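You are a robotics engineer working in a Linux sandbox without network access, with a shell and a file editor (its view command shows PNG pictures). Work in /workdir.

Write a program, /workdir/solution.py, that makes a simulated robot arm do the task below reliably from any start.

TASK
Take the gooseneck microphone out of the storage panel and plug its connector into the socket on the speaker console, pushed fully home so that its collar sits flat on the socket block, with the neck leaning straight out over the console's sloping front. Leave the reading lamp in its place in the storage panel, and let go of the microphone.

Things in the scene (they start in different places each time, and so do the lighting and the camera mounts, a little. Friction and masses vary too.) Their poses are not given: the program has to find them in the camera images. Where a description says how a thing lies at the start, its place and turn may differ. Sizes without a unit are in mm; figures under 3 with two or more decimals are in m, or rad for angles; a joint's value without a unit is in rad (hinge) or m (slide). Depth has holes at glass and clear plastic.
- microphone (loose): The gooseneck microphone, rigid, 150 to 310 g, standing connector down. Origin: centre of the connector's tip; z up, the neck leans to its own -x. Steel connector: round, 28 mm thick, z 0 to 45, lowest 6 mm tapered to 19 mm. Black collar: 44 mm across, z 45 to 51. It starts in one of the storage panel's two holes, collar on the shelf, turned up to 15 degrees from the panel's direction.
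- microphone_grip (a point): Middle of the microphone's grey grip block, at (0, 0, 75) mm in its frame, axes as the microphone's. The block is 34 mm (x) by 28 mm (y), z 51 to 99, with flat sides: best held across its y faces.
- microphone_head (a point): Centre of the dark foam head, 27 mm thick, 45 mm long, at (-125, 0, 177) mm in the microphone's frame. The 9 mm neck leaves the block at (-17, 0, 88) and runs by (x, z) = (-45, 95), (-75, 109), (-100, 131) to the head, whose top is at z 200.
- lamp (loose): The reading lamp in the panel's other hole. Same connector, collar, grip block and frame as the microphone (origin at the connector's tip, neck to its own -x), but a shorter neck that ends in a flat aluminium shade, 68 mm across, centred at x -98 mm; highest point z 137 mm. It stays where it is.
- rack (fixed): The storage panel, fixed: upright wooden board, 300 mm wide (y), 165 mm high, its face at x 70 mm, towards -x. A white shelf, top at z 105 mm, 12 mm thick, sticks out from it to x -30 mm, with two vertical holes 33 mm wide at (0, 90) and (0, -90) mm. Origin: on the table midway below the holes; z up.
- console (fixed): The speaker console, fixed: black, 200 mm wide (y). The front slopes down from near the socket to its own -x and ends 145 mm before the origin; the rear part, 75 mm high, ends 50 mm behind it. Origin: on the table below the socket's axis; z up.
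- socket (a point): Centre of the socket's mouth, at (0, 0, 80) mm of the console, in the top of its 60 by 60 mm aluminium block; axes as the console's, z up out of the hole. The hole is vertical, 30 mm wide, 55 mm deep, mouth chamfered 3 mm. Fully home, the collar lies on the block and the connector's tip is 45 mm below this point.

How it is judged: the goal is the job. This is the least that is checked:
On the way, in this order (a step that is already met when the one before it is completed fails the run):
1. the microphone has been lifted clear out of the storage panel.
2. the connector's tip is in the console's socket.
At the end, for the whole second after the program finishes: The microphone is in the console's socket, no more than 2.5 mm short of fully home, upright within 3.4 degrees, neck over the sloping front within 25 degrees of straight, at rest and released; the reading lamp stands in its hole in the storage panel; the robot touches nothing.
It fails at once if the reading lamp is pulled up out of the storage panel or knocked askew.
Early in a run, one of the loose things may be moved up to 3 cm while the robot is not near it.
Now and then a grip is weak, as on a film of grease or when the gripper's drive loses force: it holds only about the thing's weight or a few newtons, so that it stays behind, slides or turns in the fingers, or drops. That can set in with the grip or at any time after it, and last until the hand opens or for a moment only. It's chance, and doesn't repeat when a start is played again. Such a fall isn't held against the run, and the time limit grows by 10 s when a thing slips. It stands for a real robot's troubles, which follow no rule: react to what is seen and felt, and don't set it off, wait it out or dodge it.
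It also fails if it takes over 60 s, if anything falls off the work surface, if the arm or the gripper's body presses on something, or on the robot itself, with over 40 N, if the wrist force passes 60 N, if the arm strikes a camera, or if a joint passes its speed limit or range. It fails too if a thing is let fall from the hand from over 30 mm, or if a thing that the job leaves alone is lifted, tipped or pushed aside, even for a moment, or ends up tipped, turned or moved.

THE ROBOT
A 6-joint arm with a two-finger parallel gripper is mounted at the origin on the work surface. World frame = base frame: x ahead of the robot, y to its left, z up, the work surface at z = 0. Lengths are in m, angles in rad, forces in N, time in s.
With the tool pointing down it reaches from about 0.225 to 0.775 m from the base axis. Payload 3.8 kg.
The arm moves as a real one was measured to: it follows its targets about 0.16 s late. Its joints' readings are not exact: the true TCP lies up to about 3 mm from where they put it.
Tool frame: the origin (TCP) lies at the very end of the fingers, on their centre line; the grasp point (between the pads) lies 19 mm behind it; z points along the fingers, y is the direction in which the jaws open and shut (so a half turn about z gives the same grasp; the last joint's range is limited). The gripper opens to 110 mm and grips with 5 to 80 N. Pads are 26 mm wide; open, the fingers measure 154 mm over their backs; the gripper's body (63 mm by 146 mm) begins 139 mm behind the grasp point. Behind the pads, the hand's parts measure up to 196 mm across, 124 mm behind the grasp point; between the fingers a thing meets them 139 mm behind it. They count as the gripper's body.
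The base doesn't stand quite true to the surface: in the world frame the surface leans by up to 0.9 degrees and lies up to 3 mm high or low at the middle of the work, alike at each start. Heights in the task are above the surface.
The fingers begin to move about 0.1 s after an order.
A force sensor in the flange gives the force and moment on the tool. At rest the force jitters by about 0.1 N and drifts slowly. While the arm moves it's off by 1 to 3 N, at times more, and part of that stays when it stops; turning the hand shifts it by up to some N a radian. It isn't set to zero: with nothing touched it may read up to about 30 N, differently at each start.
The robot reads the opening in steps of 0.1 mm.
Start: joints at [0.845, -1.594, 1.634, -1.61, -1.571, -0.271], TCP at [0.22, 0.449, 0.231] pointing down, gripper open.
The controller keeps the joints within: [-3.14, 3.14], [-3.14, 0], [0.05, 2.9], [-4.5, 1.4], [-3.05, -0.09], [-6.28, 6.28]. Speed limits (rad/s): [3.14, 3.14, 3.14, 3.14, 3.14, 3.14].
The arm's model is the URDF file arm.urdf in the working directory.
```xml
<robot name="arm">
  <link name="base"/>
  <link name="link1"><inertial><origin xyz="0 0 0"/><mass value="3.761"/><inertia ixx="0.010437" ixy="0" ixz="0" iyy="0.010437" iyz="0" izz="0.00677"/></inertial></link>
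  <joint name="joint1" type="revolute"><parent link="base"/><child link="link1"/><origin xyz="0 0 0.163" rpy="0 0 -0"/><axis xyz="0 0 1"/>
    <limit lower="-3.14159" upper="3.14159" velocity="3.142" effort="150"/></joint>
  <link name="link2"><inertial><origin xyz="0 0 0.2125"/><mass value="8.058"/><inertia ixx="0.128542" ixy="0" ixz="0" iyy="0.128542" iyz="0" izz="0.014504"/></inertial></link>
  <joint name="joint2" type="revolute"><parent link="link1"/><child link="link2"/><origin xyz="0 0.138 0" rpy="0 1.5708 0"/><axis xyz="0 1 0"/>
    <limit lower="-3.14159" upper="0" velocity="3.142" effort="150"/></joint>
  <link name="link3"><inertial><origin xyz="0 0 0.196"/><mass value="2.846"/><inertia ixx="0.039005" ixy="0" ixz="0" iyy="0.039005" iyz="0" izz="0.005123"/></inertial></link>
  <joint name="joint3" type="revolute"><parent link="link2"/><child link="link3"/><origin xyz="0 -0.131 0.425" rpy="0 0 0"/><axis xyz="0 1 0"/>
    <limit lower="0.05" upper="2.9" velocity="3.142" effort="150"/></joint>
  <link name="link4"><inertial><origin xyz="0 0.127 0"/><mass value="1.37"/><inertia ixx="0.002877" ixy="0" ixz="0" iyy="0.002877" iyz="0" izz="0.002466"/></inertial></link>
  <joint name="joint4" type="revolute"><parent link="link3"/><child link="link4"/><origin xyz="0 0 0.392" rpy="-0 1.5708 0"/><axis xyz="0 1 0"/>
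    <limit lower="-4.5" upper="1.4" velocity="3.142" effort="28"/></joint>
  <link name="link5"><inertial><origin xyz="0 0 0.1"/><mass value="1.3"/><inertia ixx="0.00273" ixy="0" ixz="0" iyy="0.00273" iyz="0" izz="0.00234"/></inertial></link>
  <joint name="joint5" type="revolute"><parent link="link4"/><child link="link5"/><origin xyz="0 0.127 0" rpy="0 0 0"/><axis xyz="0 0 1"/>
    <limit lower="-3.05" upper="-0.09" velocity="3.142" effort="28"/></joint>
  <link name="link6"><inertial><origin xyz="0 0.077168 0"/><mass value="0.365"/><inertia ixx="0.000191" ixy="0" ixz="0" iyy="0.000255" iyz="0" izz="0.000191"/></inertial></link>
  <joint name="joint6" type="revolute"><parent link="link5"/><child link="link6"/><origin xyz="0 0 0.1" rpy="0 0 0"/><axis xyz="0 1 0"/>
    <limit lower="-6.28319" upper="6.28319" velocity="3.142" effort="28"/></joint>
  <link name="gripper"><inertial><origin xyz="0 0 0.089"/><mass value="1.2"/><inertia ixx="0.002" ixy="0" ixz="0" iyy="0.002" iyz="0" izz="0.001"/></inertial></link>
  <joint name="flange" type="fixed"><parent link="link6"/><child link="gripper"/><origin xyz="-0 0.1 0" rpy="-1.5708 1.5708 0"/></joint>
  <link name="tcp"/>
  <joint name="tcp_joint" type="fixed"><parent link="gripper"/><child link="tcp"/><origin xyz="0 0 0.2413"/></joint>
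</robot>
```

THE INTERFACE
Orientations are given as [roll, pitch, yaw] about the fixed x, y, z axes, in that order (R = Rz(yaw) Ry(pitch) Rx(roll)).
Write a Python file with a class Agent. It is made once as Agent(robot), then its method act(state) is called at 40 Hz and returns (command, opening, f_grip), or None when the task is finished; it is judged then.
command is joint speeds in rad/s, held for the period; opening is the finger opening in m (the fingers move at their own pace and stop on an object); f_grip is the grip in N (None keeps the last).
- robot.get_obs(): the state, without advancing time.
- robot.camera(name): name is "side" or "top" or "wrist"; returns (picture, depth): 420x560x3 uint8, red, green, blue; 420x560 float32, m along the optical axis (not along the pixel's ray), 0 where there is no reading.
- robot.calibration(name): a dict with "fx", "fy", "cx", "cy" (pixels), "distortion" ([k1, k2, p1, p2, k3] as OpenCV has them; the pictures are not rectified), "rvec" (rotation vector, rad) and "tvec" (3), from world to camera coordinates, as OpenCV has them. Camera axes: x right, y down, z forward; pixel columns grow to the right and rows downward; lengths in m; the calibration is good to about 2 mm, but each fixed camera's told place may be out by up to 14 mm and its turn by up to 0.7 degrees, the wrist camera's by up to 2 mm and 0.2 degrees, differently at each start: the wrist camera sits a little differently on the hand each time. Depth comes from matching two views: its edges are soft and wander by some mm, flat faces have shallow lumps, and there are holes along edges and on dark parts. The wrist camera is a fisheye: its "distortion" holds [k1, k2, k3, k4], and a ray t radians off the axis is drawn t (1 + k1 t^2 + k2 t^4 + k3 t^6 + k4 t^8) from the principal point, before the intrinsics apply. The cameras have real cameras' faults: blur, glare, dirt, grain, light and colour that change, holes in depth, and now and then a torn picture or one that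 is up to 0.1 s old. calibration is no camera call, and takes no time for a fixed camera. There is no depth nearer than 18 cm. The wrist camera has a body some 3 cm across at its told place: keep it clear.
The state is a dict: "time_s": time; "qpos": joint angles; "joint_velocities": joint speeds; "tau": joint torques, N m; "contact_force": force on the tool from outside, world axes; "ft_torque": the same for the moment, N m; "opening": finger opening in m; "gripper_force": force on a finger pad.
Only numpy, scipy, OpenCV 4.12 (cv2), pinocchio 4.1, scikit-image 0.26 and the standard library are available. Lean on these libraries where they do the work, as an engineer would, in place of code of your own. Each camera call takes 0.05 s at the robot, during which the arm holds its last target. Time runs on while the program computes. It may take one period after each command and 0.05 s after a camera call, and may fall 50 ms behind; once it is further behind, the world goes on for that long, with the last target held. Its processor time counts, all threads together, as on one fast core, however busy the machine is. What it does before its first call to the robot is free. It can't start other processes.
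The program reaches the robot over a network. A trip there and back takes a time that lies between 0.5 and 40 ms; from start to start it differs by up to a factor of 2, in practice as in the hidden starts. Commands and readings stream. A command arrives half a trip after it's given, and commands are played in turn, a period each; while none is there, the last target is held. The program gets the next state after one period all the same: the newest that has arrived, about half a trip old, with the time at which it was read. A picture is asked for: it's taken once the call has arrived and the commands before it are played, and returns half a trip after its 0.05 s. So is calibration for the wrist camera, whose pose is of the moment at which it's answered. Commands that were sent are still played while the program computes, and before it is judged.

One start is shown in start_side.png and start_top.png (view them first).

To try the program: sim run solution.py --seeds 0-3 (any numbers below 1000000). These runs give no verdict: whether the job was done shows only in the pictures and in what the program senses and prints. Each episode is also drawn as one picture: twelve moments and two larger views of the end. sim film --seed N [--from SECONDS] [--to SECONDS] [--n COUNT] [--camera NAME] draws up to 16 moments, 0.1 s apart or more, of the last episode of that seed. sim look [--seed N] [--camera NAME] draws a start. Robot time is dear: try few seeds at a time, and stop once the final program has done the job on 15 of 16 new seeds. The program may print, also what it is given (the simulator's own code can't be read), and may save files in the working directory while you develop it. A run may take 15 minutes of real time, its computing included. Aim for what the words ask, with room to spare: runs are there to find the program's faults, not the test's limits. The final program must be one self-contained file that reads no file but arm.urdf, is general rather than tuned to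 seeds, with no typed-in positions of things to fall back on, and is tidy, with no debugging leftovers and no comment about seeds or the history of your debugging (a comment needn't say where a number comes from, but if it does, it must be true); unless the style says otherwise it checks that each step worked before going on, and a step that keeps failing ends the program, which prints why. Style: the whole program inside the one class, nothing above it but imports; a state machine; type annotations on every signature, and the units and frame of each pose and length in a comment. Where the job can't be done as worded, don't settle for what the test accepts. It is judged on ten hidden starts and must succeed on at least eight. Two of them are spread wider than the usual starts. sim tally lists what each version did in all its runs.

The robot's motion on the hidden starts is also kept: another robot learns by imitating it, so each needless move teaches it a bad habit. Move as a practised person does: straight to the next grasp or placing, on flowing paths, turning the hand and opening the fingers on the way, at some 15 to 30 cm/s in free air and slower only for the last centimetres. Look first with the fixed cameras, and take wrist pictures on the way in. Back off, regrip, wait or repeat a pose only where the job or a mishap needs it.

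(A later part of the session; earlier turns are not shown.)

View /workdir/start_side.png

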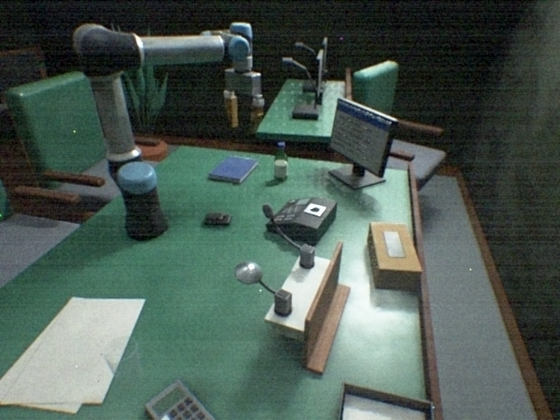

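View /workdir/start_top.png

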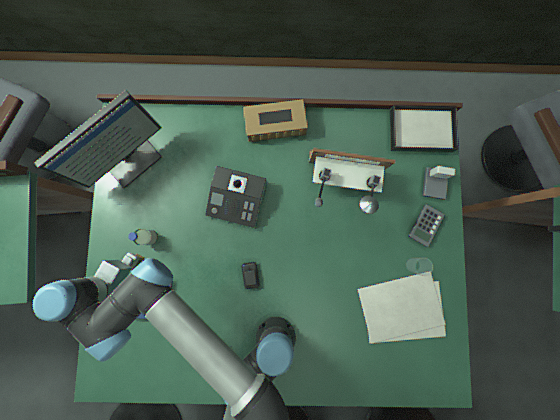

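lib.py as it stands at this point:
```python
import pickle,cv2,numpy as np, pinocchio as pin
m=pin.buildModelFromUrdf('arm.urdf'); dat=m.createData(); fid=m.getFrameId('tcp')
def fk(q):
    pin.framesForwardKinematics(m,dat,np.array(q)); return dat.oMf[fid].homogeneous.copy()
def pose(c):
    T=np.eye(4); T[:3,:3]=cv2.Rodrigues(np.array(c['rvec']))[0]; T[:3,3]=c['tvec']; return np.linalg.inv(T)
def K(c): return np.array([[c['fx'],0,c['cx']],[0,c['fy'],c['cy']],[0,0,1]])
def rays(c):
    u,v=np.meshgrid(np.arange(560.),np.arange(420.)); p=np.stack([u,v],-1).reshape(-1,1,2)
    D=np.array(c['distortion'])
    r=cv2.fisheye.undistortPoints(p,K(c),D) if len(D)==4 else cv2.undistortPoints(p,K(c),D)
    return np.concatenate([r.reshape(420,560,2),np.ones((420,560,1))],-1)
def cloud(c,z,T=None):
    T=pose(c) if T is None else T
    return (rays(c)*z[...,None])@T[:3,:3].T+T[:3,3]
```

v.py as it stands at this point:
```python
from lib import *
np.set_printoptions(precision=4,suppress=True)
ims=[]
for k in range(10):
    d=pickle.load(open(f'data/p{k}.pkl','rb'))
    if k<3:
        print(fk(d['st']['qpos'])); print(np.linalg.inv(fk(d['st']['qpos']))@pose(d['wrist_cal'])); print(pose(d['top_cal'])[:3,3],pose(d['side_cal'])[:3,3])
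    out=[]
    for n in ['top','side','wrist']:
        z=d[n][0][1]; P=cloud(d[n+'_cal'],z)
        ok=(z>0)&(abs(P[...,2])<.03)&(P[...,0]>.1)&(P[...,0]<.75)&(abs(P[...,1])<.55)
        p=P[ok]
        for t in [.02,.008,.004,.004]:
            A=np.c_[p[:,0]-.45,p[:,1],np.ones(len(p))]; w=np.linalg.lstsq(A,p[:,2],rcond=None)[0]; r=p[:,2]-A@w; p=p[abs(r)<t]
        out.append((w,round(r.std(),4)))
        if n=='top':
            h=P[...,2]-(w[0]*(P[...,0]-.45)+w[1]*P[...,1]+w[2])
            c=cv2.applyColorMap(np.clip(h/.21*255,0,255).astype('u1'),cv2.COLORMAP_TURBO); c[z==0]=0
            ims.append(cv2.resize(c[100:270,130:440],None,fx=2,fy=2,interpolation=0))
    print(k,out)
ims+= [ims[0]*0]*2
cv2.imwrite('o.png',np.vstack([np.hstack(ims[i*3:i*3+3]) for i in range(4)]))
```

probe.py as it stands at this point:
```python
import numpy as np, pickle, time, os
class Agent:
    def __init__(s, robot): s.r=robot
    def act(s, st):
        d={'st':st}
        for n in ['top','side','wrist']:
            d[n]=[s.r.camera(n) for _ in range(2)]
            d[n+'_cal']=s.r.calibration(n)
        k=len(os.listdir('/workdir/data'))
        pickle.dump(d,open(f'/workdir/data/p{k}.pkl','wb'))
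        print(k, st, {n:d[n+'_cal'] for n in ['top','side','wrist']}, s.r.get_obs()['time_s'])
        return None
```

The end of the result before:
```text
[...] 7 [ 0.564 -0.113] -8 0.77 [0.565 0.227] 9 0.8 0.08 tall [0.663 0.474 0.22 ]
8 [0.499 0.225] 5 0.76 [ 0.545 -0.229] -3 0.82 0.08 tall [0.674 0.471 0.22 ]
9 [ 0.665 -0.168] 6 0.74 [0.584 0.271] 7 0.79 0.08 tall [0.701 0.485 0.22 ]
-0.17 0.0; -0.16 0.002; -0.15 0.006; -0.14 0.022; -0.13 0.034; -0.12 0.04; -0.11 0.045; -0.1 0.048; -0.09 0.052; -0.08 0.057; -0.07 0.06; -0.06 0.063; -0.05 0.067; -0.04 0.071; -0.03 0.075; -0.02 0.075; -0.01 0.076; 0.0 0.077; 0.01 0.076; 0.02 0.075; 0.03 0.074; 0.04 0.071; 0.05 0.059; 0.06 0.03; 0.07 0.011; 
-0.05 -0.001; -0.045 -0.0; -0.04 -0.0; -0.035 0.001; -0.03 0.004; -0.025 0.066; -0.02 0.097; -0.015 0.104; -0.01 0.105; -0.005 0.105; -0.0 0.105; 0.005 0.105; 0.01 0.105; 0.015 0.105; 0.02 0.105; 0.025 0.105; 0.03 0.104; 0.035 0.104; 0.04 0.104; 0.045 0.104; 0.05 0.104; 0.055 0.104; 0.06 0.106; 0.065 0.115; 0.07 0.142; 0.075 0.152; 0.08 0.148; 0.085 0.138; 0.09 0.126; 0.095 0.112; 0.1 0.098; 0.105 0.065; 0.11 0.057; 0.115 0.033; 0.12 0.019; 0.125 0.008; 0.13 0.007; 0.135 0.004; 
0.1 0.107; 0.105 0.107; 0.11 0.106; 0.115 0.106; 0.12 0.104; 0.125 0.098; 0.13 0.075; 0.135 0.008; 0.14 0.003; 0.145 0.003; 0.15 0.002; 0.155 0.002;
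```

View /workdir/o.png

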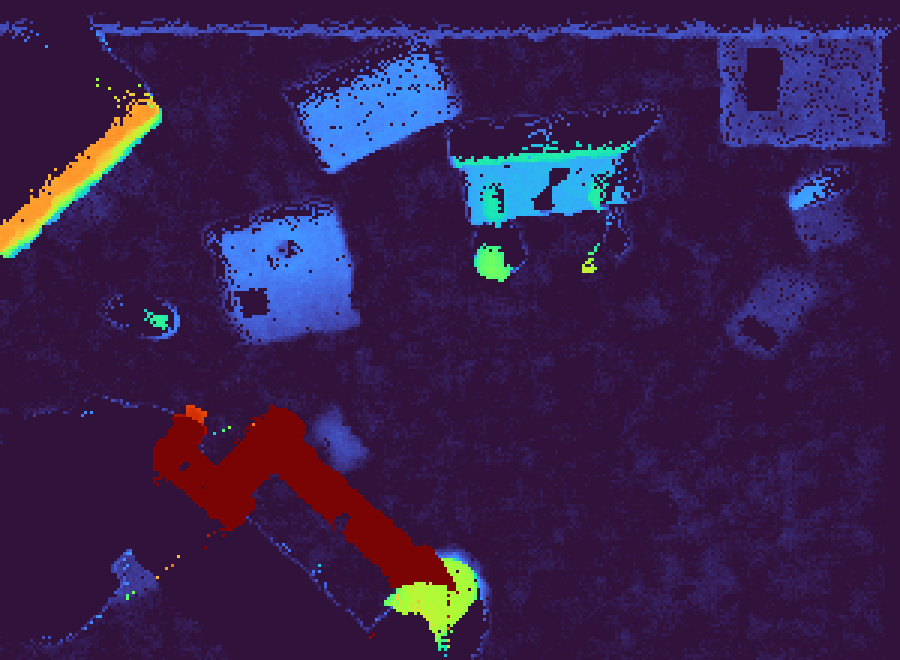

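```bash
cd /workdir; (cat lib.py | sed "s#'arm.urdf'#'/workdir/arm.urdf'#"; sed -n '2,/^if __name__/p' coarse.py | head -n -1; cat <<'E'
import os
from scipy.spatial.transform import Rotation as Ro
def ik(q,p,R):
    q=q.copy()
    for _ in range(3):
        T=fk(q); e=np.r_[p-T[:3,3],pin.log3(R@T[:3,:3].T)]
        q+=np.linalg.solve(pin.computeFrameJacobian(m,dat,q,fid,pin.LOCAL_WORLD_ALIGNED),e)
    return q
class Agent:
    def __init__(s,r): s.r=r; s.g=s.run(); s.log=[]; s.pics=[]
    def act(s,st):
        s.st=st; c=next(s.g,None)
        if c is None:
            k=len([f for f in os.listdir('/workdir/data') if f[0]=='w'])
            pickle.dump(dict(log=s.log,pics=s.pics,info=s.info),open(f'/workdir/data/w{k}.pkl','wb')); return None
        s.log.append((st,s.q.copy())); return c,.07,20
    def shot(s):
        t0=s.r.get_obs()['time_s']; im=s.r.camera('wrist'); o=s.r.get_obs(); c=s.r.calibration('wrist'); s.pics.append((im,c,t0,o,s.r.get_obs()))
    def go(s,p,yaw,T):
        T0=fk(s.q); R=Ro.from_euler('xyz',[np.pi,0,yaw+np.pi]).as_matrix(); w=pin.log3(R@T0[:3,:3].T); n=int(T*40)
        for i in range(1,n+9):
            u=min(i/n,1); u=u**3*(10-15*u+6*u*u)
            q=ik(s.q,T0[:3,3]+u*(p-T0[:3,3]),pin.exp3(w*u)@T0[:3,:3]); v=(q-s.q)*40; s.q=q
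            yield v
        s.shot()
    def run(s):
        s.q=np.array(s.st['qpos'])
        p,H,r,c=scene(*s.r.camera('top'),s.r.calibration('top'))
        Rr=np.array([[np.cos(r[1]),-np.sin(r[1])],[np.sin(r[1]),np.cos(r[1])]])
        q=(p[:,:2]-r[0])@Rr
        n=[((np.hypot(q[:,0]+.098,q[:,1]-y)<.05)&(abs(p[:,2]-.185)<.015)).sum() for y in(.09,-.09)]
        mic=r[0]+Rr@[0,[.09,-.09][np.argmin(n)]]; print(n,mic); s.info=(r,c,mic)
        yield from s.go(np.r_[mic,.29],r[1],2)
        for z in(.23,.18): yield from s.go(np.r_[mic,z],r[1],.5)
        yield from s.go(np.r_[mic,.29],r[1],.7)
        yield from s.go(np.r_[c[0]+.06*(mic-c[0])/np.linalg.norm(mic-c[0]),.25],c[1],2)
        for z in(.2,.16): yield from s.go(np.r_[c[0],z],c[1],.5)
E
) > probe2.py; sim run probe2.py --seeds 4-5; sim run probe2.py --seeds 9
cat > v.py <<'E'
from lib import *
rows=[]
for k in range(3):
    d=pickle.load(open(f'data/w{k}.pkl','rb'))
    P=[d['pics'][i] for i in (0,2,4,6)]
    rows.append(np.hstack([p[0][0][30:330,60:500,::-1] for p in P]))
    if k==0:
        cs=[]
        for p in P:
            z=p[0][1]; h=cloud(p[1],z)[...,2]; c=cv2.applyColorMap(np.clip(h/.25*255,0,255).astype('u1'),cv2.COLORMAP_TURBO); c[z==0]=0; cs.append(c[30:330,60:500])
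        rows.append(np.hstack(cs))
    print([(round(p[2],3),round(p[3]['time_s'],3),round(p[4]['time_s'],3)) for p in d['pics']])
    L=d['log']; t=np.array([l[0]['time_s'] for l in L]); q=np.array([l[0]['qpos'] for l in L]); qc=np.array([l[1] for l in L])
    print(t[:5], (q[-1]-qc[-1]).round(5))
    for lag in (.14,.16,.18,.2,.22): print(lag, np.abs(np.interp(t[:85]-lag,t[:85]+.025,qc[:85,0])-q[:85,0]).max().round(4),end='; ')
    print([np.round(np.linalg.inv(fk(p[4]['qpos']))@pose(p[1]),4)[:3,3] for p in d['pics']])
cv2.imwrite('o.png',np.vstack(rows))
E
python3 v.py
```

View /workdir/o.png

```text
seed 4: ran (9.92 s, 0.12 s of it while the program computed)
  peaks (forces smoothed over 0.04 s; joint_speed as a share of its limit): {'wrist_N': 1.89, 'joint_speed': 0.27}
  printed:
    [np.int64(4), np.int64(207)] [0.49461347 0.30746445]
seed 5: ran (9.95 s, 0.14 s of it while the program computed)
  peaks (forces smoothed over 0.04 s; joint_speed as a share of its limit): {'wrist_N': 1.87, 'joint_speed': 0.52}
  printed:
    [np.int64(9), np.int64(160)] [ 0.50815693 -0.1853704 ]
seed 4 drawn, picture: /workdir/pics/film_12_4.png
seed 5 drawn, picture: /workdir/pics/film_12_5.png
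2 run
seed 9: ran (9.87 s, 0.06 s of it while the program computed)
  peaks (forces smoothed over 0.04 s; joint_speed as a share of its limit): {'wrist_N': 1.89, 'joint_speed': 0.52}
  printed:
    [np.int64(166), np.int64(4)] [ 0.67440756 -0.25750697]
seed 9 drawn, picture: /workdir/pics/film_13_9.png
1 run
[(2.367, 2.417, 2.417), (3.117, 3.167, 3.167), (3.867, 3.917, 3.925), (4.825, 4.875, 4.875), (7.075, 7.125, 7.125), (7.825, 7.875, 7.875), (8.575, 8.625, 8.625)]
[0.     0.1917 0.2167 0.2417 0.2667] [-1.00e-05 -2.50e-04 -2.10e-03  2.79e-03 -0.00e+00 -0.00e+00]
0.14 0.0052; 0.16 0.0073; 0.18 0.0167; 0.2 0.0265; 0.22 0.0364; [array([-0.0838, -0.0174, -0.2221]), array([-0.0838, -0.0174, -0.222 ]), array([-0.0838, -0.0174, -0.2221]), array([-0.0838, -0.0174, -0.2221]), array([-0.0838, -0.0174, -0.2221]), array([-0.0838, -0.0174, -0.222 ]), array([-0.0838, -0.0174, -0.2221])]
[(2.392, 2.442, 2.442), (3.142, 3.192, 3.192), (3.892, 3.942, 3.942), (4.842, 4.9, 4.9), (7.1, 7.15, 7.15), (7.85, 7.9, 7.9), (8.6, 8.65, 8.65)]
[0.     0.2167 0.2417 0.2667 0.2917] [-1.00e-05 -7.00e-05 -2.24e-03  2.75e-03 -0.00e+00  1.00e-05]
0.14 0.0197; 0.16 0.0263; 0.18 0.0576; 0.2 0.0903; 0.22 0.123; [array([-0.0838, -0.0174, -0.2221]), array([-0.0838, -0.0174, -0.2221]), array([-0.0838, -0.0174, -0.2221]), array([-0.0838, -0.0174, -0.2221]), array([-0.0838, -0.0174, -0.222 ]), array([-0.0838, -0.0174, -0.2221]), array([-0.0838, -0.0174, -0.222 ])]
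[(2.308, 2.358, 2.358), (3.058, 3.108, 3.108), (3.808, 3.858, 3.858), (4.758, 4.808, 4.817), (7.017, 7.067, 7.067), (7.767, 7.817, 7.817), (8.517, 8.567, 8.567)]
[0.     0.1333 0.1583 0.1833 0.2083] [-1.00e-05 -1.40e-04 -2.16e-03  2.75e-03 -0.00e+00 -1.00e-05]
0.14 0.0197; 0.16 0.0266; 0.18 0.0575; 0.2 0.0897; 0.22 0.1221; [array([-0.0838, -0.0174, -0.2221]), array([-0.0838, -0.0174, -0.2221]), array([-0.0838, -0.0174, -0.222 ]), array([-0.0838, -0.0174, -0.2221]), array([-0.0838, -0.0174, -0.222 ]), array([-0.0838, -0.0174, -0.2221]), array([-0.0838, -0.0174, -0.2221])]
```

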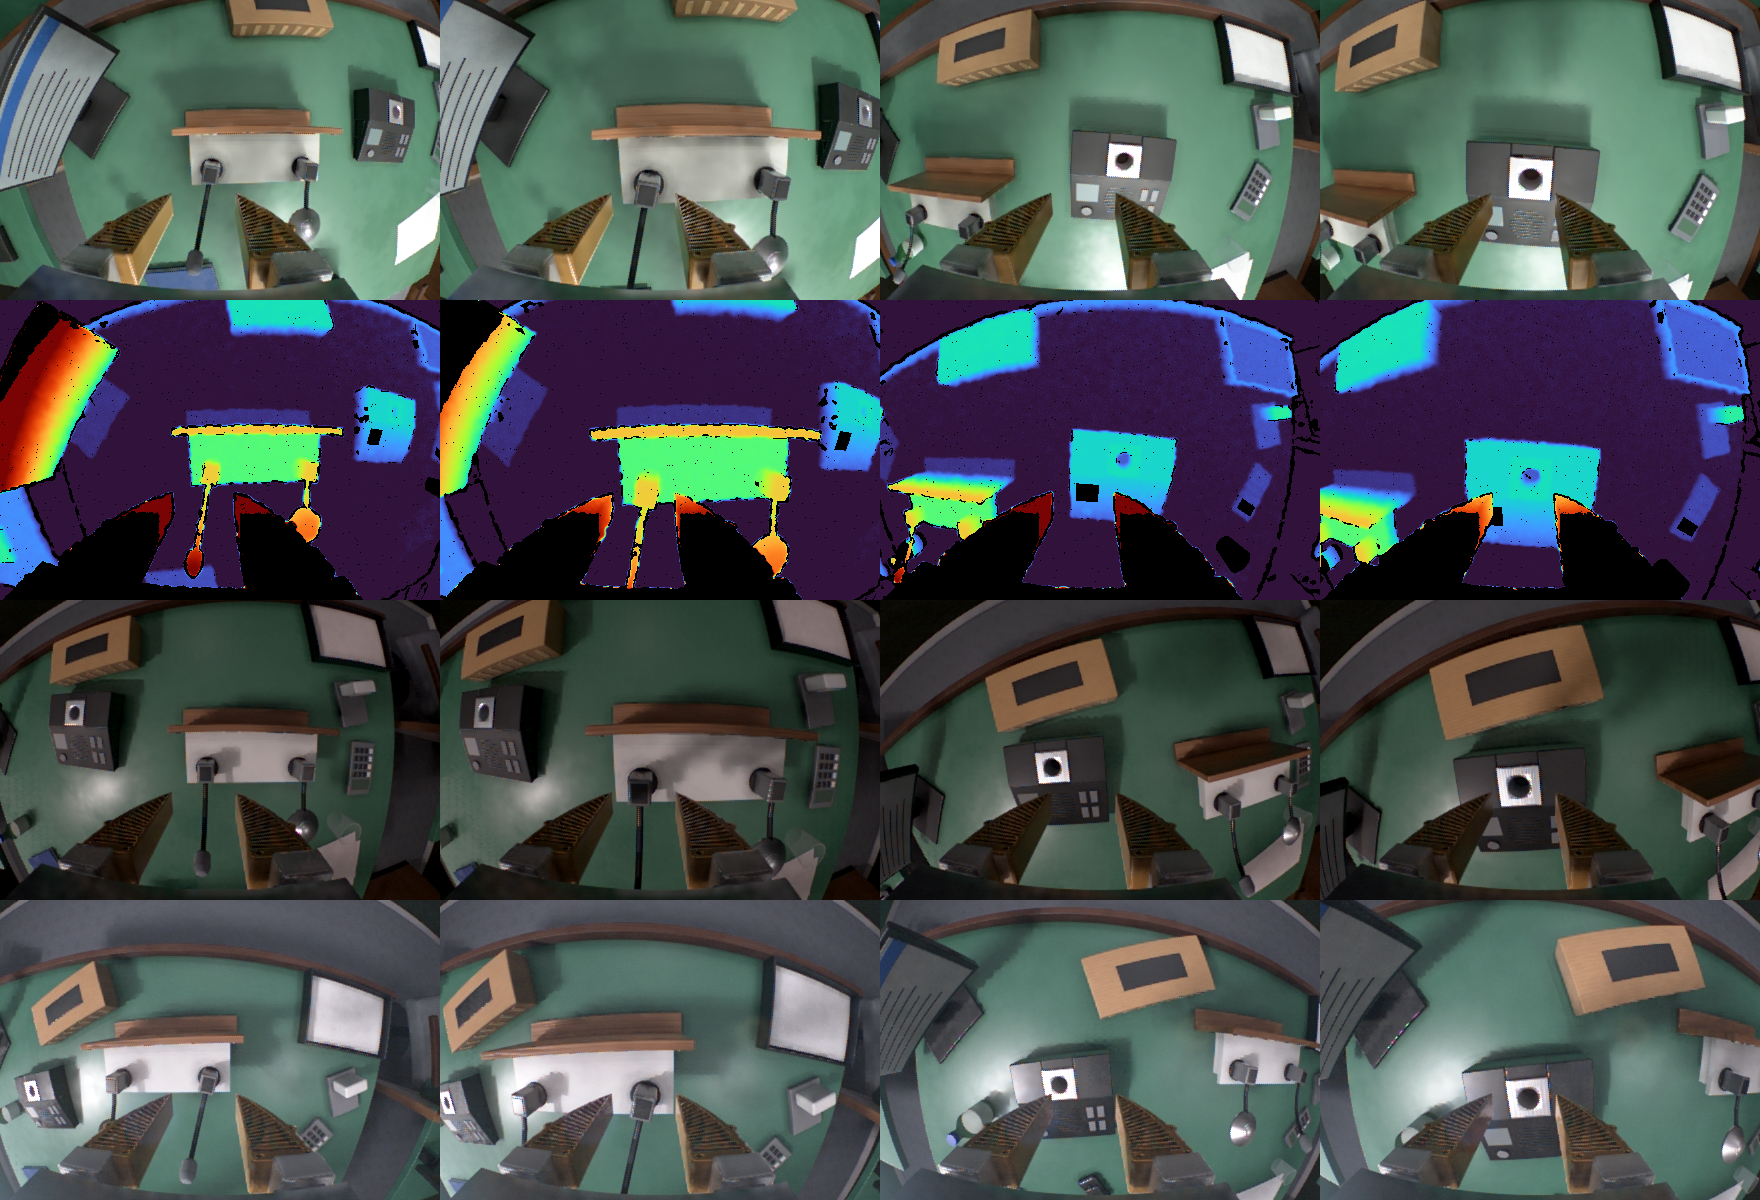

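```bash
cd /workdir; cat > v.py <<'E'
from lib import *
np.set_printoptions(precision=4,suppress=True,linewidth=150)
rows=[]
for k in range(3):
    d=pickle.load(open(f'data/w{k}.pkl','rb'))
    P=[d['pics'][i] for i in (0,1,2,5,6)]
    rows.append(np.hstack([cv2.resize(p[0][0][160:260,220:320,::-1],None,fx=3.8,fy=3.8,interpolation=cv2.INTER_CUBIC) for p in P]))
    if k==0:
        cs=[]
        for p in P:
            z=p[0][1]; h=cloud(p[1],z)[...,2]; c=cv2.applyColorMap(np.clip((h-.05)/.13*255,0,255).astype('u1'),cv2.COLORMAP_TURBO); c[z==0]=0; cs.append(cv2.resize(c[160:260,220:320],None,fx=3.8,fy=3.8,interpolation=0))
        rows.append(np.hstack(cs))
        L=d['log']
        for l in L[70:150:2]+L[::20]:
            A,B=fk(l[0]['qpos']),fk(l[1]); print(round(l[0]['time_s'],3),(A[:3,3]-B[:3,3])*1e3,(l[0]['qpos']-l[1])*1e3,l[0]['contact_force'].round(1),l[0]['ft_torque'].round(2),l[0]['opening'])
cv2.imwrite('o.png',np.vstack(rows))
E
python3 v.py
```

View /workdir/o.png

```text
1.917 [-13.7897   7.2845  -2.9941] [ 20.4666 -20.022   31.4142 -11.4144  -0.0724 -44.0507] [-5.5  5.5 -1.8] [0.11 0.14 0.09] 0.07
1.967 [-10.7122   5.6438  -2.3558] [ 15.7621 -15.7601  24.8049  -9.0549  -0.0724 -34.5201] [-5.8  5.6 -1.8] [0.12 0.13 0.09] 0.07
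2.017 [-7.8915  4.1498 -1.7571] [ 11.536  -11.7317  18.5203  -6.7986  -0.0604 -25.6755] [-6.3  5.  -1.3] [0.11 0.12 0.09] 0.07
2.067 [-5.4366  2.8416 -1.1727] [  7.8901  -8.2393  12.9005  -4.7792  -0.0484 -17.8704] [-5.9  5.9 -1.1] [0.14 0.15 0.1 ] 0.07
2.117 [-3.418   1.7793 -0.7864] [  4.9456  -5.1879   8.2459  -3.092   -0.0484 -11.4621] [-7.1  5.5 -1.6] [0.12 0.17 0.09] 0.07
2.167 [-1.9735  1.0143 -0.4933] [ 2.8411 -2.9999  4.8625 -1.8485 -0.0484 -6.8109] [-6.6  5.9 -1.1] [0.15 0.15 0.1 ] 0.07
2.217 [-1.0753  0.5527 -0.3013] [ 1.5451 -1.6319  2.7265 -1.0685 -0.0244 -3.8589] [-6.7  6.6 -1.4] [0.16 0.17 0.1 ] 0.07
2.267 [-0.5629  0.2837 -0.1777] [ 0.8131 -0.8639  1.4905 -0.6125 -0.0364 -2.1429] [-6.7  6.2 -2.4] [0.16 0.22 0.12] 0.07
2.317 [-0.2648  0.1559 -0.0879] [ 0.4171 -0.4559  0.7945 -0.4205 -0.0124 -1.1829] [-7.6  6.6 -1.7] [0.17 0.22 0.1 ] 0.07
2.367 [-0.1454  0.0669  0.0056] [ 0.2011 -0.2058  0.2291 -0.0094 -0.0124 -0.6429] [-6.8  6.3 -1.6] [0.18 0.23 0.11] 0.07
2.467 [-0.0367  0.0145  1.5837] [ 0.0451  0.4286 -4.5847  4.1462 -0.0004 -0.1869] [-6.9  6.2 -1.7] [0.19 0.24 0.1 ] 0.07
2.517 [-0.0014  0.0077  6.1407] [  0.0211   1.7666 -17.8786  16.03    -0.0124  -0.1029] [-7.1  6.4 -1.4] [0.19 0.23 0.1 ] 0.07
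2.567 [ 0.0716  0.0293 13.4514] [  0.0091   3.4858 -38.6026  34.7348  -0.0004  -0.0549] [-6.7  6.2 -1.1] [0.18 0.22 0.09] 0.07
2.617 [ 0.1679  0.0545 21.7078] [ -0.0029   4.7301 -61.0874  55.5792  -0.0004  -0.0309] [-6.2  5.3  0.1] [0.17 0.2  0.1 ] 0.07
2.667 [ 0.2906  0.0957 28.7079] [ -0.0029   4.8498 -78.9309  72.8592  -0.0004  -0.0309] [-6.7  5.   0.3] [0.15 0.23 0.1 ] 0.07
2.717 [ 0.3808  0.126  32.4033] [ -0.0029   3.9193 -87.1328  81.8835  -0.0004  -0.0069] [-6.8  6.1 -0.7] [0.17 0.23 0.1 ] 0.07
2.767 [ 0.4191  0.1389 31.7537] [ -0.0029   2.5197 -83.7935  80.1958  -0.0004  -0.0069] [-6.9  5.3 -0.3] [0.17 0.22 0.09] 0.07
2.817 [ 0.3686  0.1219 26.9208] [ -0.0029   1.3149 -70.1242  68.2713  -0.0004  -0.0069] [-6.1  5.6 -1.3] [0.18 0.19 0.1 ] 0.07
2.867 [ 0.2327  0.0763 19.3571] [ -0.0029   0.7014 -50.2674  49.748   -0.0004  -0.0069] [-6.2  5.6 -2.8] [0.18 0.19 0.1 ] 0.07
2.917 [ 0.0539  0.0162 11.9132] [ -0.0029   0.5052 -31.2037  31.5166  -0.0004  -0.0069] [-6.   6.5 -3.3] [0.17 0.22 0.1 ] 0.07
2.967 [-0.0887 -0.0317  6.648 ] [ -0.0029   0.4692 -17.8237  18.5446  -0.0004  -0.0069] [-6.3  7.  -2.8] [0.16 0.19 0.08] 0.07
3.017 [-0.1343 -0.047   3.5267] [-0.0029  0.3972 -9.7597 10.4926 -0.0004 -0.0069] [-7.2  5.1 -2.3] [0.14 0.22 0.11] 0.07
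3.067 [-0.1062 -0.0375  1.8493] [-0.0029  0.2892 -5.2717  5.8006 -0.0004 -0.0069] [-6.3  5.3 -2.6] [0.15 0.21 0.08] 0.07
3.117 [-0.0352 -0.0137  1.0766] [-0.0029  0.1776 -3.0633  3.2956 -0.0004 -0.0069] [-6.7  5.9 -1.3] [0.17 0.22 0.09] 0.07
3.217 [-0.0217 -0.002   1.6007] [ 0.0091 -0.0134 -4.1123  4.2957 -0.0004 -0.0069] [-6.1  6.  -1.4] [0.18 0.2  0.1 ] 0.07
3.267 [ 0.0049 -0.0002  5.2711] [ -0.0029  -0.3711 -13.0181  13.4152  -0.0004  -0.0069] [-5.9  5.7 -1.4] [0.17 0.2  0.09] 0.07
3.317 [ 0.0691  0.0213 11.2927] [ -0.0029  -1.1428 -27.4045  28.2853  -0.0004  -0.0069] [-5.6  5.7  0.3] [0.17 0.18 0.1 ] 0.07
3.367 [ 0.1381  0.0445 18.1277] [ -0.0029  -2.4654 -43.2231  45.0905  -0.0004  -0.0069] [-4.9  6.2  0.1] [0.19 0.19 0.1 ] 0.07
3.417 [ 0.2628  0.0864 23.9523] [ -0.0029  -4.1543 -56.0399  59.1642  -0.0004  -0.0069] [-5.2  5.1 -0.4] [0.15 0.18 0.09] 0.07
3.467 [ 0.3239  0.1141 27.0221] [  0.0091  -5.7097 -62.0963  66.6679  -0.0004  -0.0069] [-5.5  5.8 -1.1] [0.2  0.21 0.09] 0.07
3.517 [ 0.327   0.1151 26.459 ] [  0.0091  -6.4676 -59.9055  65.4631  -0.0004  -0.0069] [-6.9  6.   0. ] [0.18 0.21 0.08] 0.07
3.567 [ 0.2699  0.0888 22.4209] [ -0.0029  -6.0351 -50.258   55.8271  -0.0004  -0.0069] [-5.   5.4 -1.3] [0.16 0.19 0.08] 0.07
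3.617 [ 0.1434  0.0463 16.1184] [ -0.0029  -4.5268 -36.0704  40.7192  -0.0004  -0.0069] [-5.5  6.7 -2.8] [0.18 0.19 0.09] 0.07
3.667 [-0.0099 -0.0124  9.9033] [ -0.0149  -2.7474 -22.383   25.8164  -0.0004  -0.0069] [-6.8  5.8 -3.4] [0.17 0.21 0.08] 0.07
3.717 [-0.1278 -0.0405  5.5139] [ -0.0029  -1.4154 -12.771   15.1964   0.0116  -0.0069] [-5.9  5.4 -2.1] [0.16 0.21 0.08] 0.07
3.767 [-0.1449 -0.0577  2.9152] [-0.0149 -0.6474 -6.987   8.5964 -0.0004 -0.0069] [-6.2  6.6 -2.5] [0.2  0.21 0.1 ] 0.07
3.817 [-0.0567 -0.0281  1.5802] [-0.0149 -0.2754 -3.891   4.7324 -0.0004 -0.0069] [-6.4  6.1 -1.3] [0.18 0.2  0.1 ] 0.07
3.867 [-0.0571 -0.021   0.7684] [-0.0029 -0.1025 -1.9649  2.4774 -0.0004 -0.0069] [-6.3  6.  -1.8] [0.19 0.22 0.1 ] 0.07
3.975 [-0.0158 -0.0072 -0.9425] [-0.0029  0.3922  1.9248 -2.183  -0.0004 -0.0069] [-6.2  5.9 -1.7] [0.17 0.21 0.11] 0.07
4.025 [-0.0239 -0.0099 -4.5592] [ -0.0029   1.5987   9.7965 -11.2612  -0.0004  -0.0069] [-6.3  6.  -2. ] [0.17 0.21 0.1 ] 0.07
0.0 [-0.0053  0.0027 -0.0011] [ 0.0119  0.0004  0.0025 -0.0029  0.     -0.0124] [-7.1 -0.9 -2. ] [-0.05  0.21  0.1 ] 0.1105
0.667 [-19.6244  10.1358  -4.1945] [ 43.7321  -1.2145  11.8664 -10.5665   0.084  -46.3136] [-7.2  0.3 -1.6] [0.04 0.31 0.08] 0.07
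1.167 [-43.2832  22.914   -9.2415] [  86.1848  -28.6795   52.7866  -24.1361    0.0358 -113.8898] [-8.5  2.8 -1.6] [0.07 0.28 0.09] 0.07
1.667 [-29.9468  15.9357  -6.3772] [ 47.778  -38.5269  60.287  -21.8075  -0.0604 -91.3594] [-7.5  5.4 -0.9] [0.12 0.14 0.1 ] 0.07
2.167 [-1.9735  1.0143 -0.4933] [ 2.8411 -2.9999  4.8625 -1.8485 -0.0484 -6.8109] [-6.6  5.9 -1.1] [0.15 0.15 0.1 ] 0.07
2.717 [ 0.3808  0.126  32.4033] [ -0.0029   3.9193 -87.1328  81.8835  -0.0004  -0.0069] [-6.8  6.1 -0.7] [0.17 0.23 0.1 ] 0.07
3.267 [ 0.0049 -0.0002  5.2711] [ -0.0029  -0.3711 -13.0181  13.4152  -0.0004  -0.0069] [-5.9  5.7 -1.4] [0.17 0.2  0.09] 0.07
3.767 [-0.1449 -0.0577  2.9152] [-0.0149 -0.6474 -6.987   8.5964 -0.0004 -0.0069] [-6.2  6.6 -2.5] [0.2  0.21 0.1 ] 0.07
4.325 [  0.0406   0.0118 -45.7669] [  -0.0029    2.9426  112.9785 -114.5751   -0.0004   -0.0069] [-5.9  5.  -4.6] [0.14 0.2  0.09] 0.07
4.825 [ 0.1241  0.0485 -0.887 ] [ 0.0117 -0.3753  2.8581 -2.9728 -0.0004  0.0216] [-5.7  5.3 -1.3] [0.15 0.19 0.09] 0.07
5.375 [-4.5958 30.9487  2.847 ] [ 56.0982  27.5422 -39.3697  11.7819   0.1317  62.334 ] [-7.5  8.  -1.3] [0.35 0.22 0.1 ] 0.07
5.875 [-9.3431 68.5233  6.4119] [130.8946  14.4213 -31.8796  17.3419   0.06   145.4226] [-7.4  5.3 -2.1] [0.24 0.24 0.1 ] 0.07
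6.375 [-6.3502 47.6822  4.4041] [ 78.9018 -28.3236  20.4606   7.8798  -0.0962  89.6384] [-6.1  4.8 -2.6] [0.02 0.19 0.09] 0.07
6.875 [-0.4704  3.1328  0.2079] [ 4.7278 -2.6518  2.5283  0.2727 -0.0843  5.8637] [-5.9  4.6 -2.8] [0.05 0.2  0.08] 0.07
7.425 [-4.3781 31.8021 27.126 ] [ 45.1761 -34.2489 -27.8223  60.8765   0.1556  44.5239] [-6.6  7.3 -0.7] [0.38 0.25 0.1 ] 0.07
7.975 [-0.0295  0.1333  4.187 ] [ 0.1701 -1.08   -9.4148 10.5721 -0.0004  0.2619] [-6.   6.2 -2.1] [0.17 0.21 0.1 ] 0.07
8.475 [-0.1257  0.0686  2.324 ] [-0.0099 -0.7904 -5.2453  6.809  -0.0004 -0.0021] [-6.9  5.4 -2.4] [0.16 0.22 0.1 ] 0.07
```

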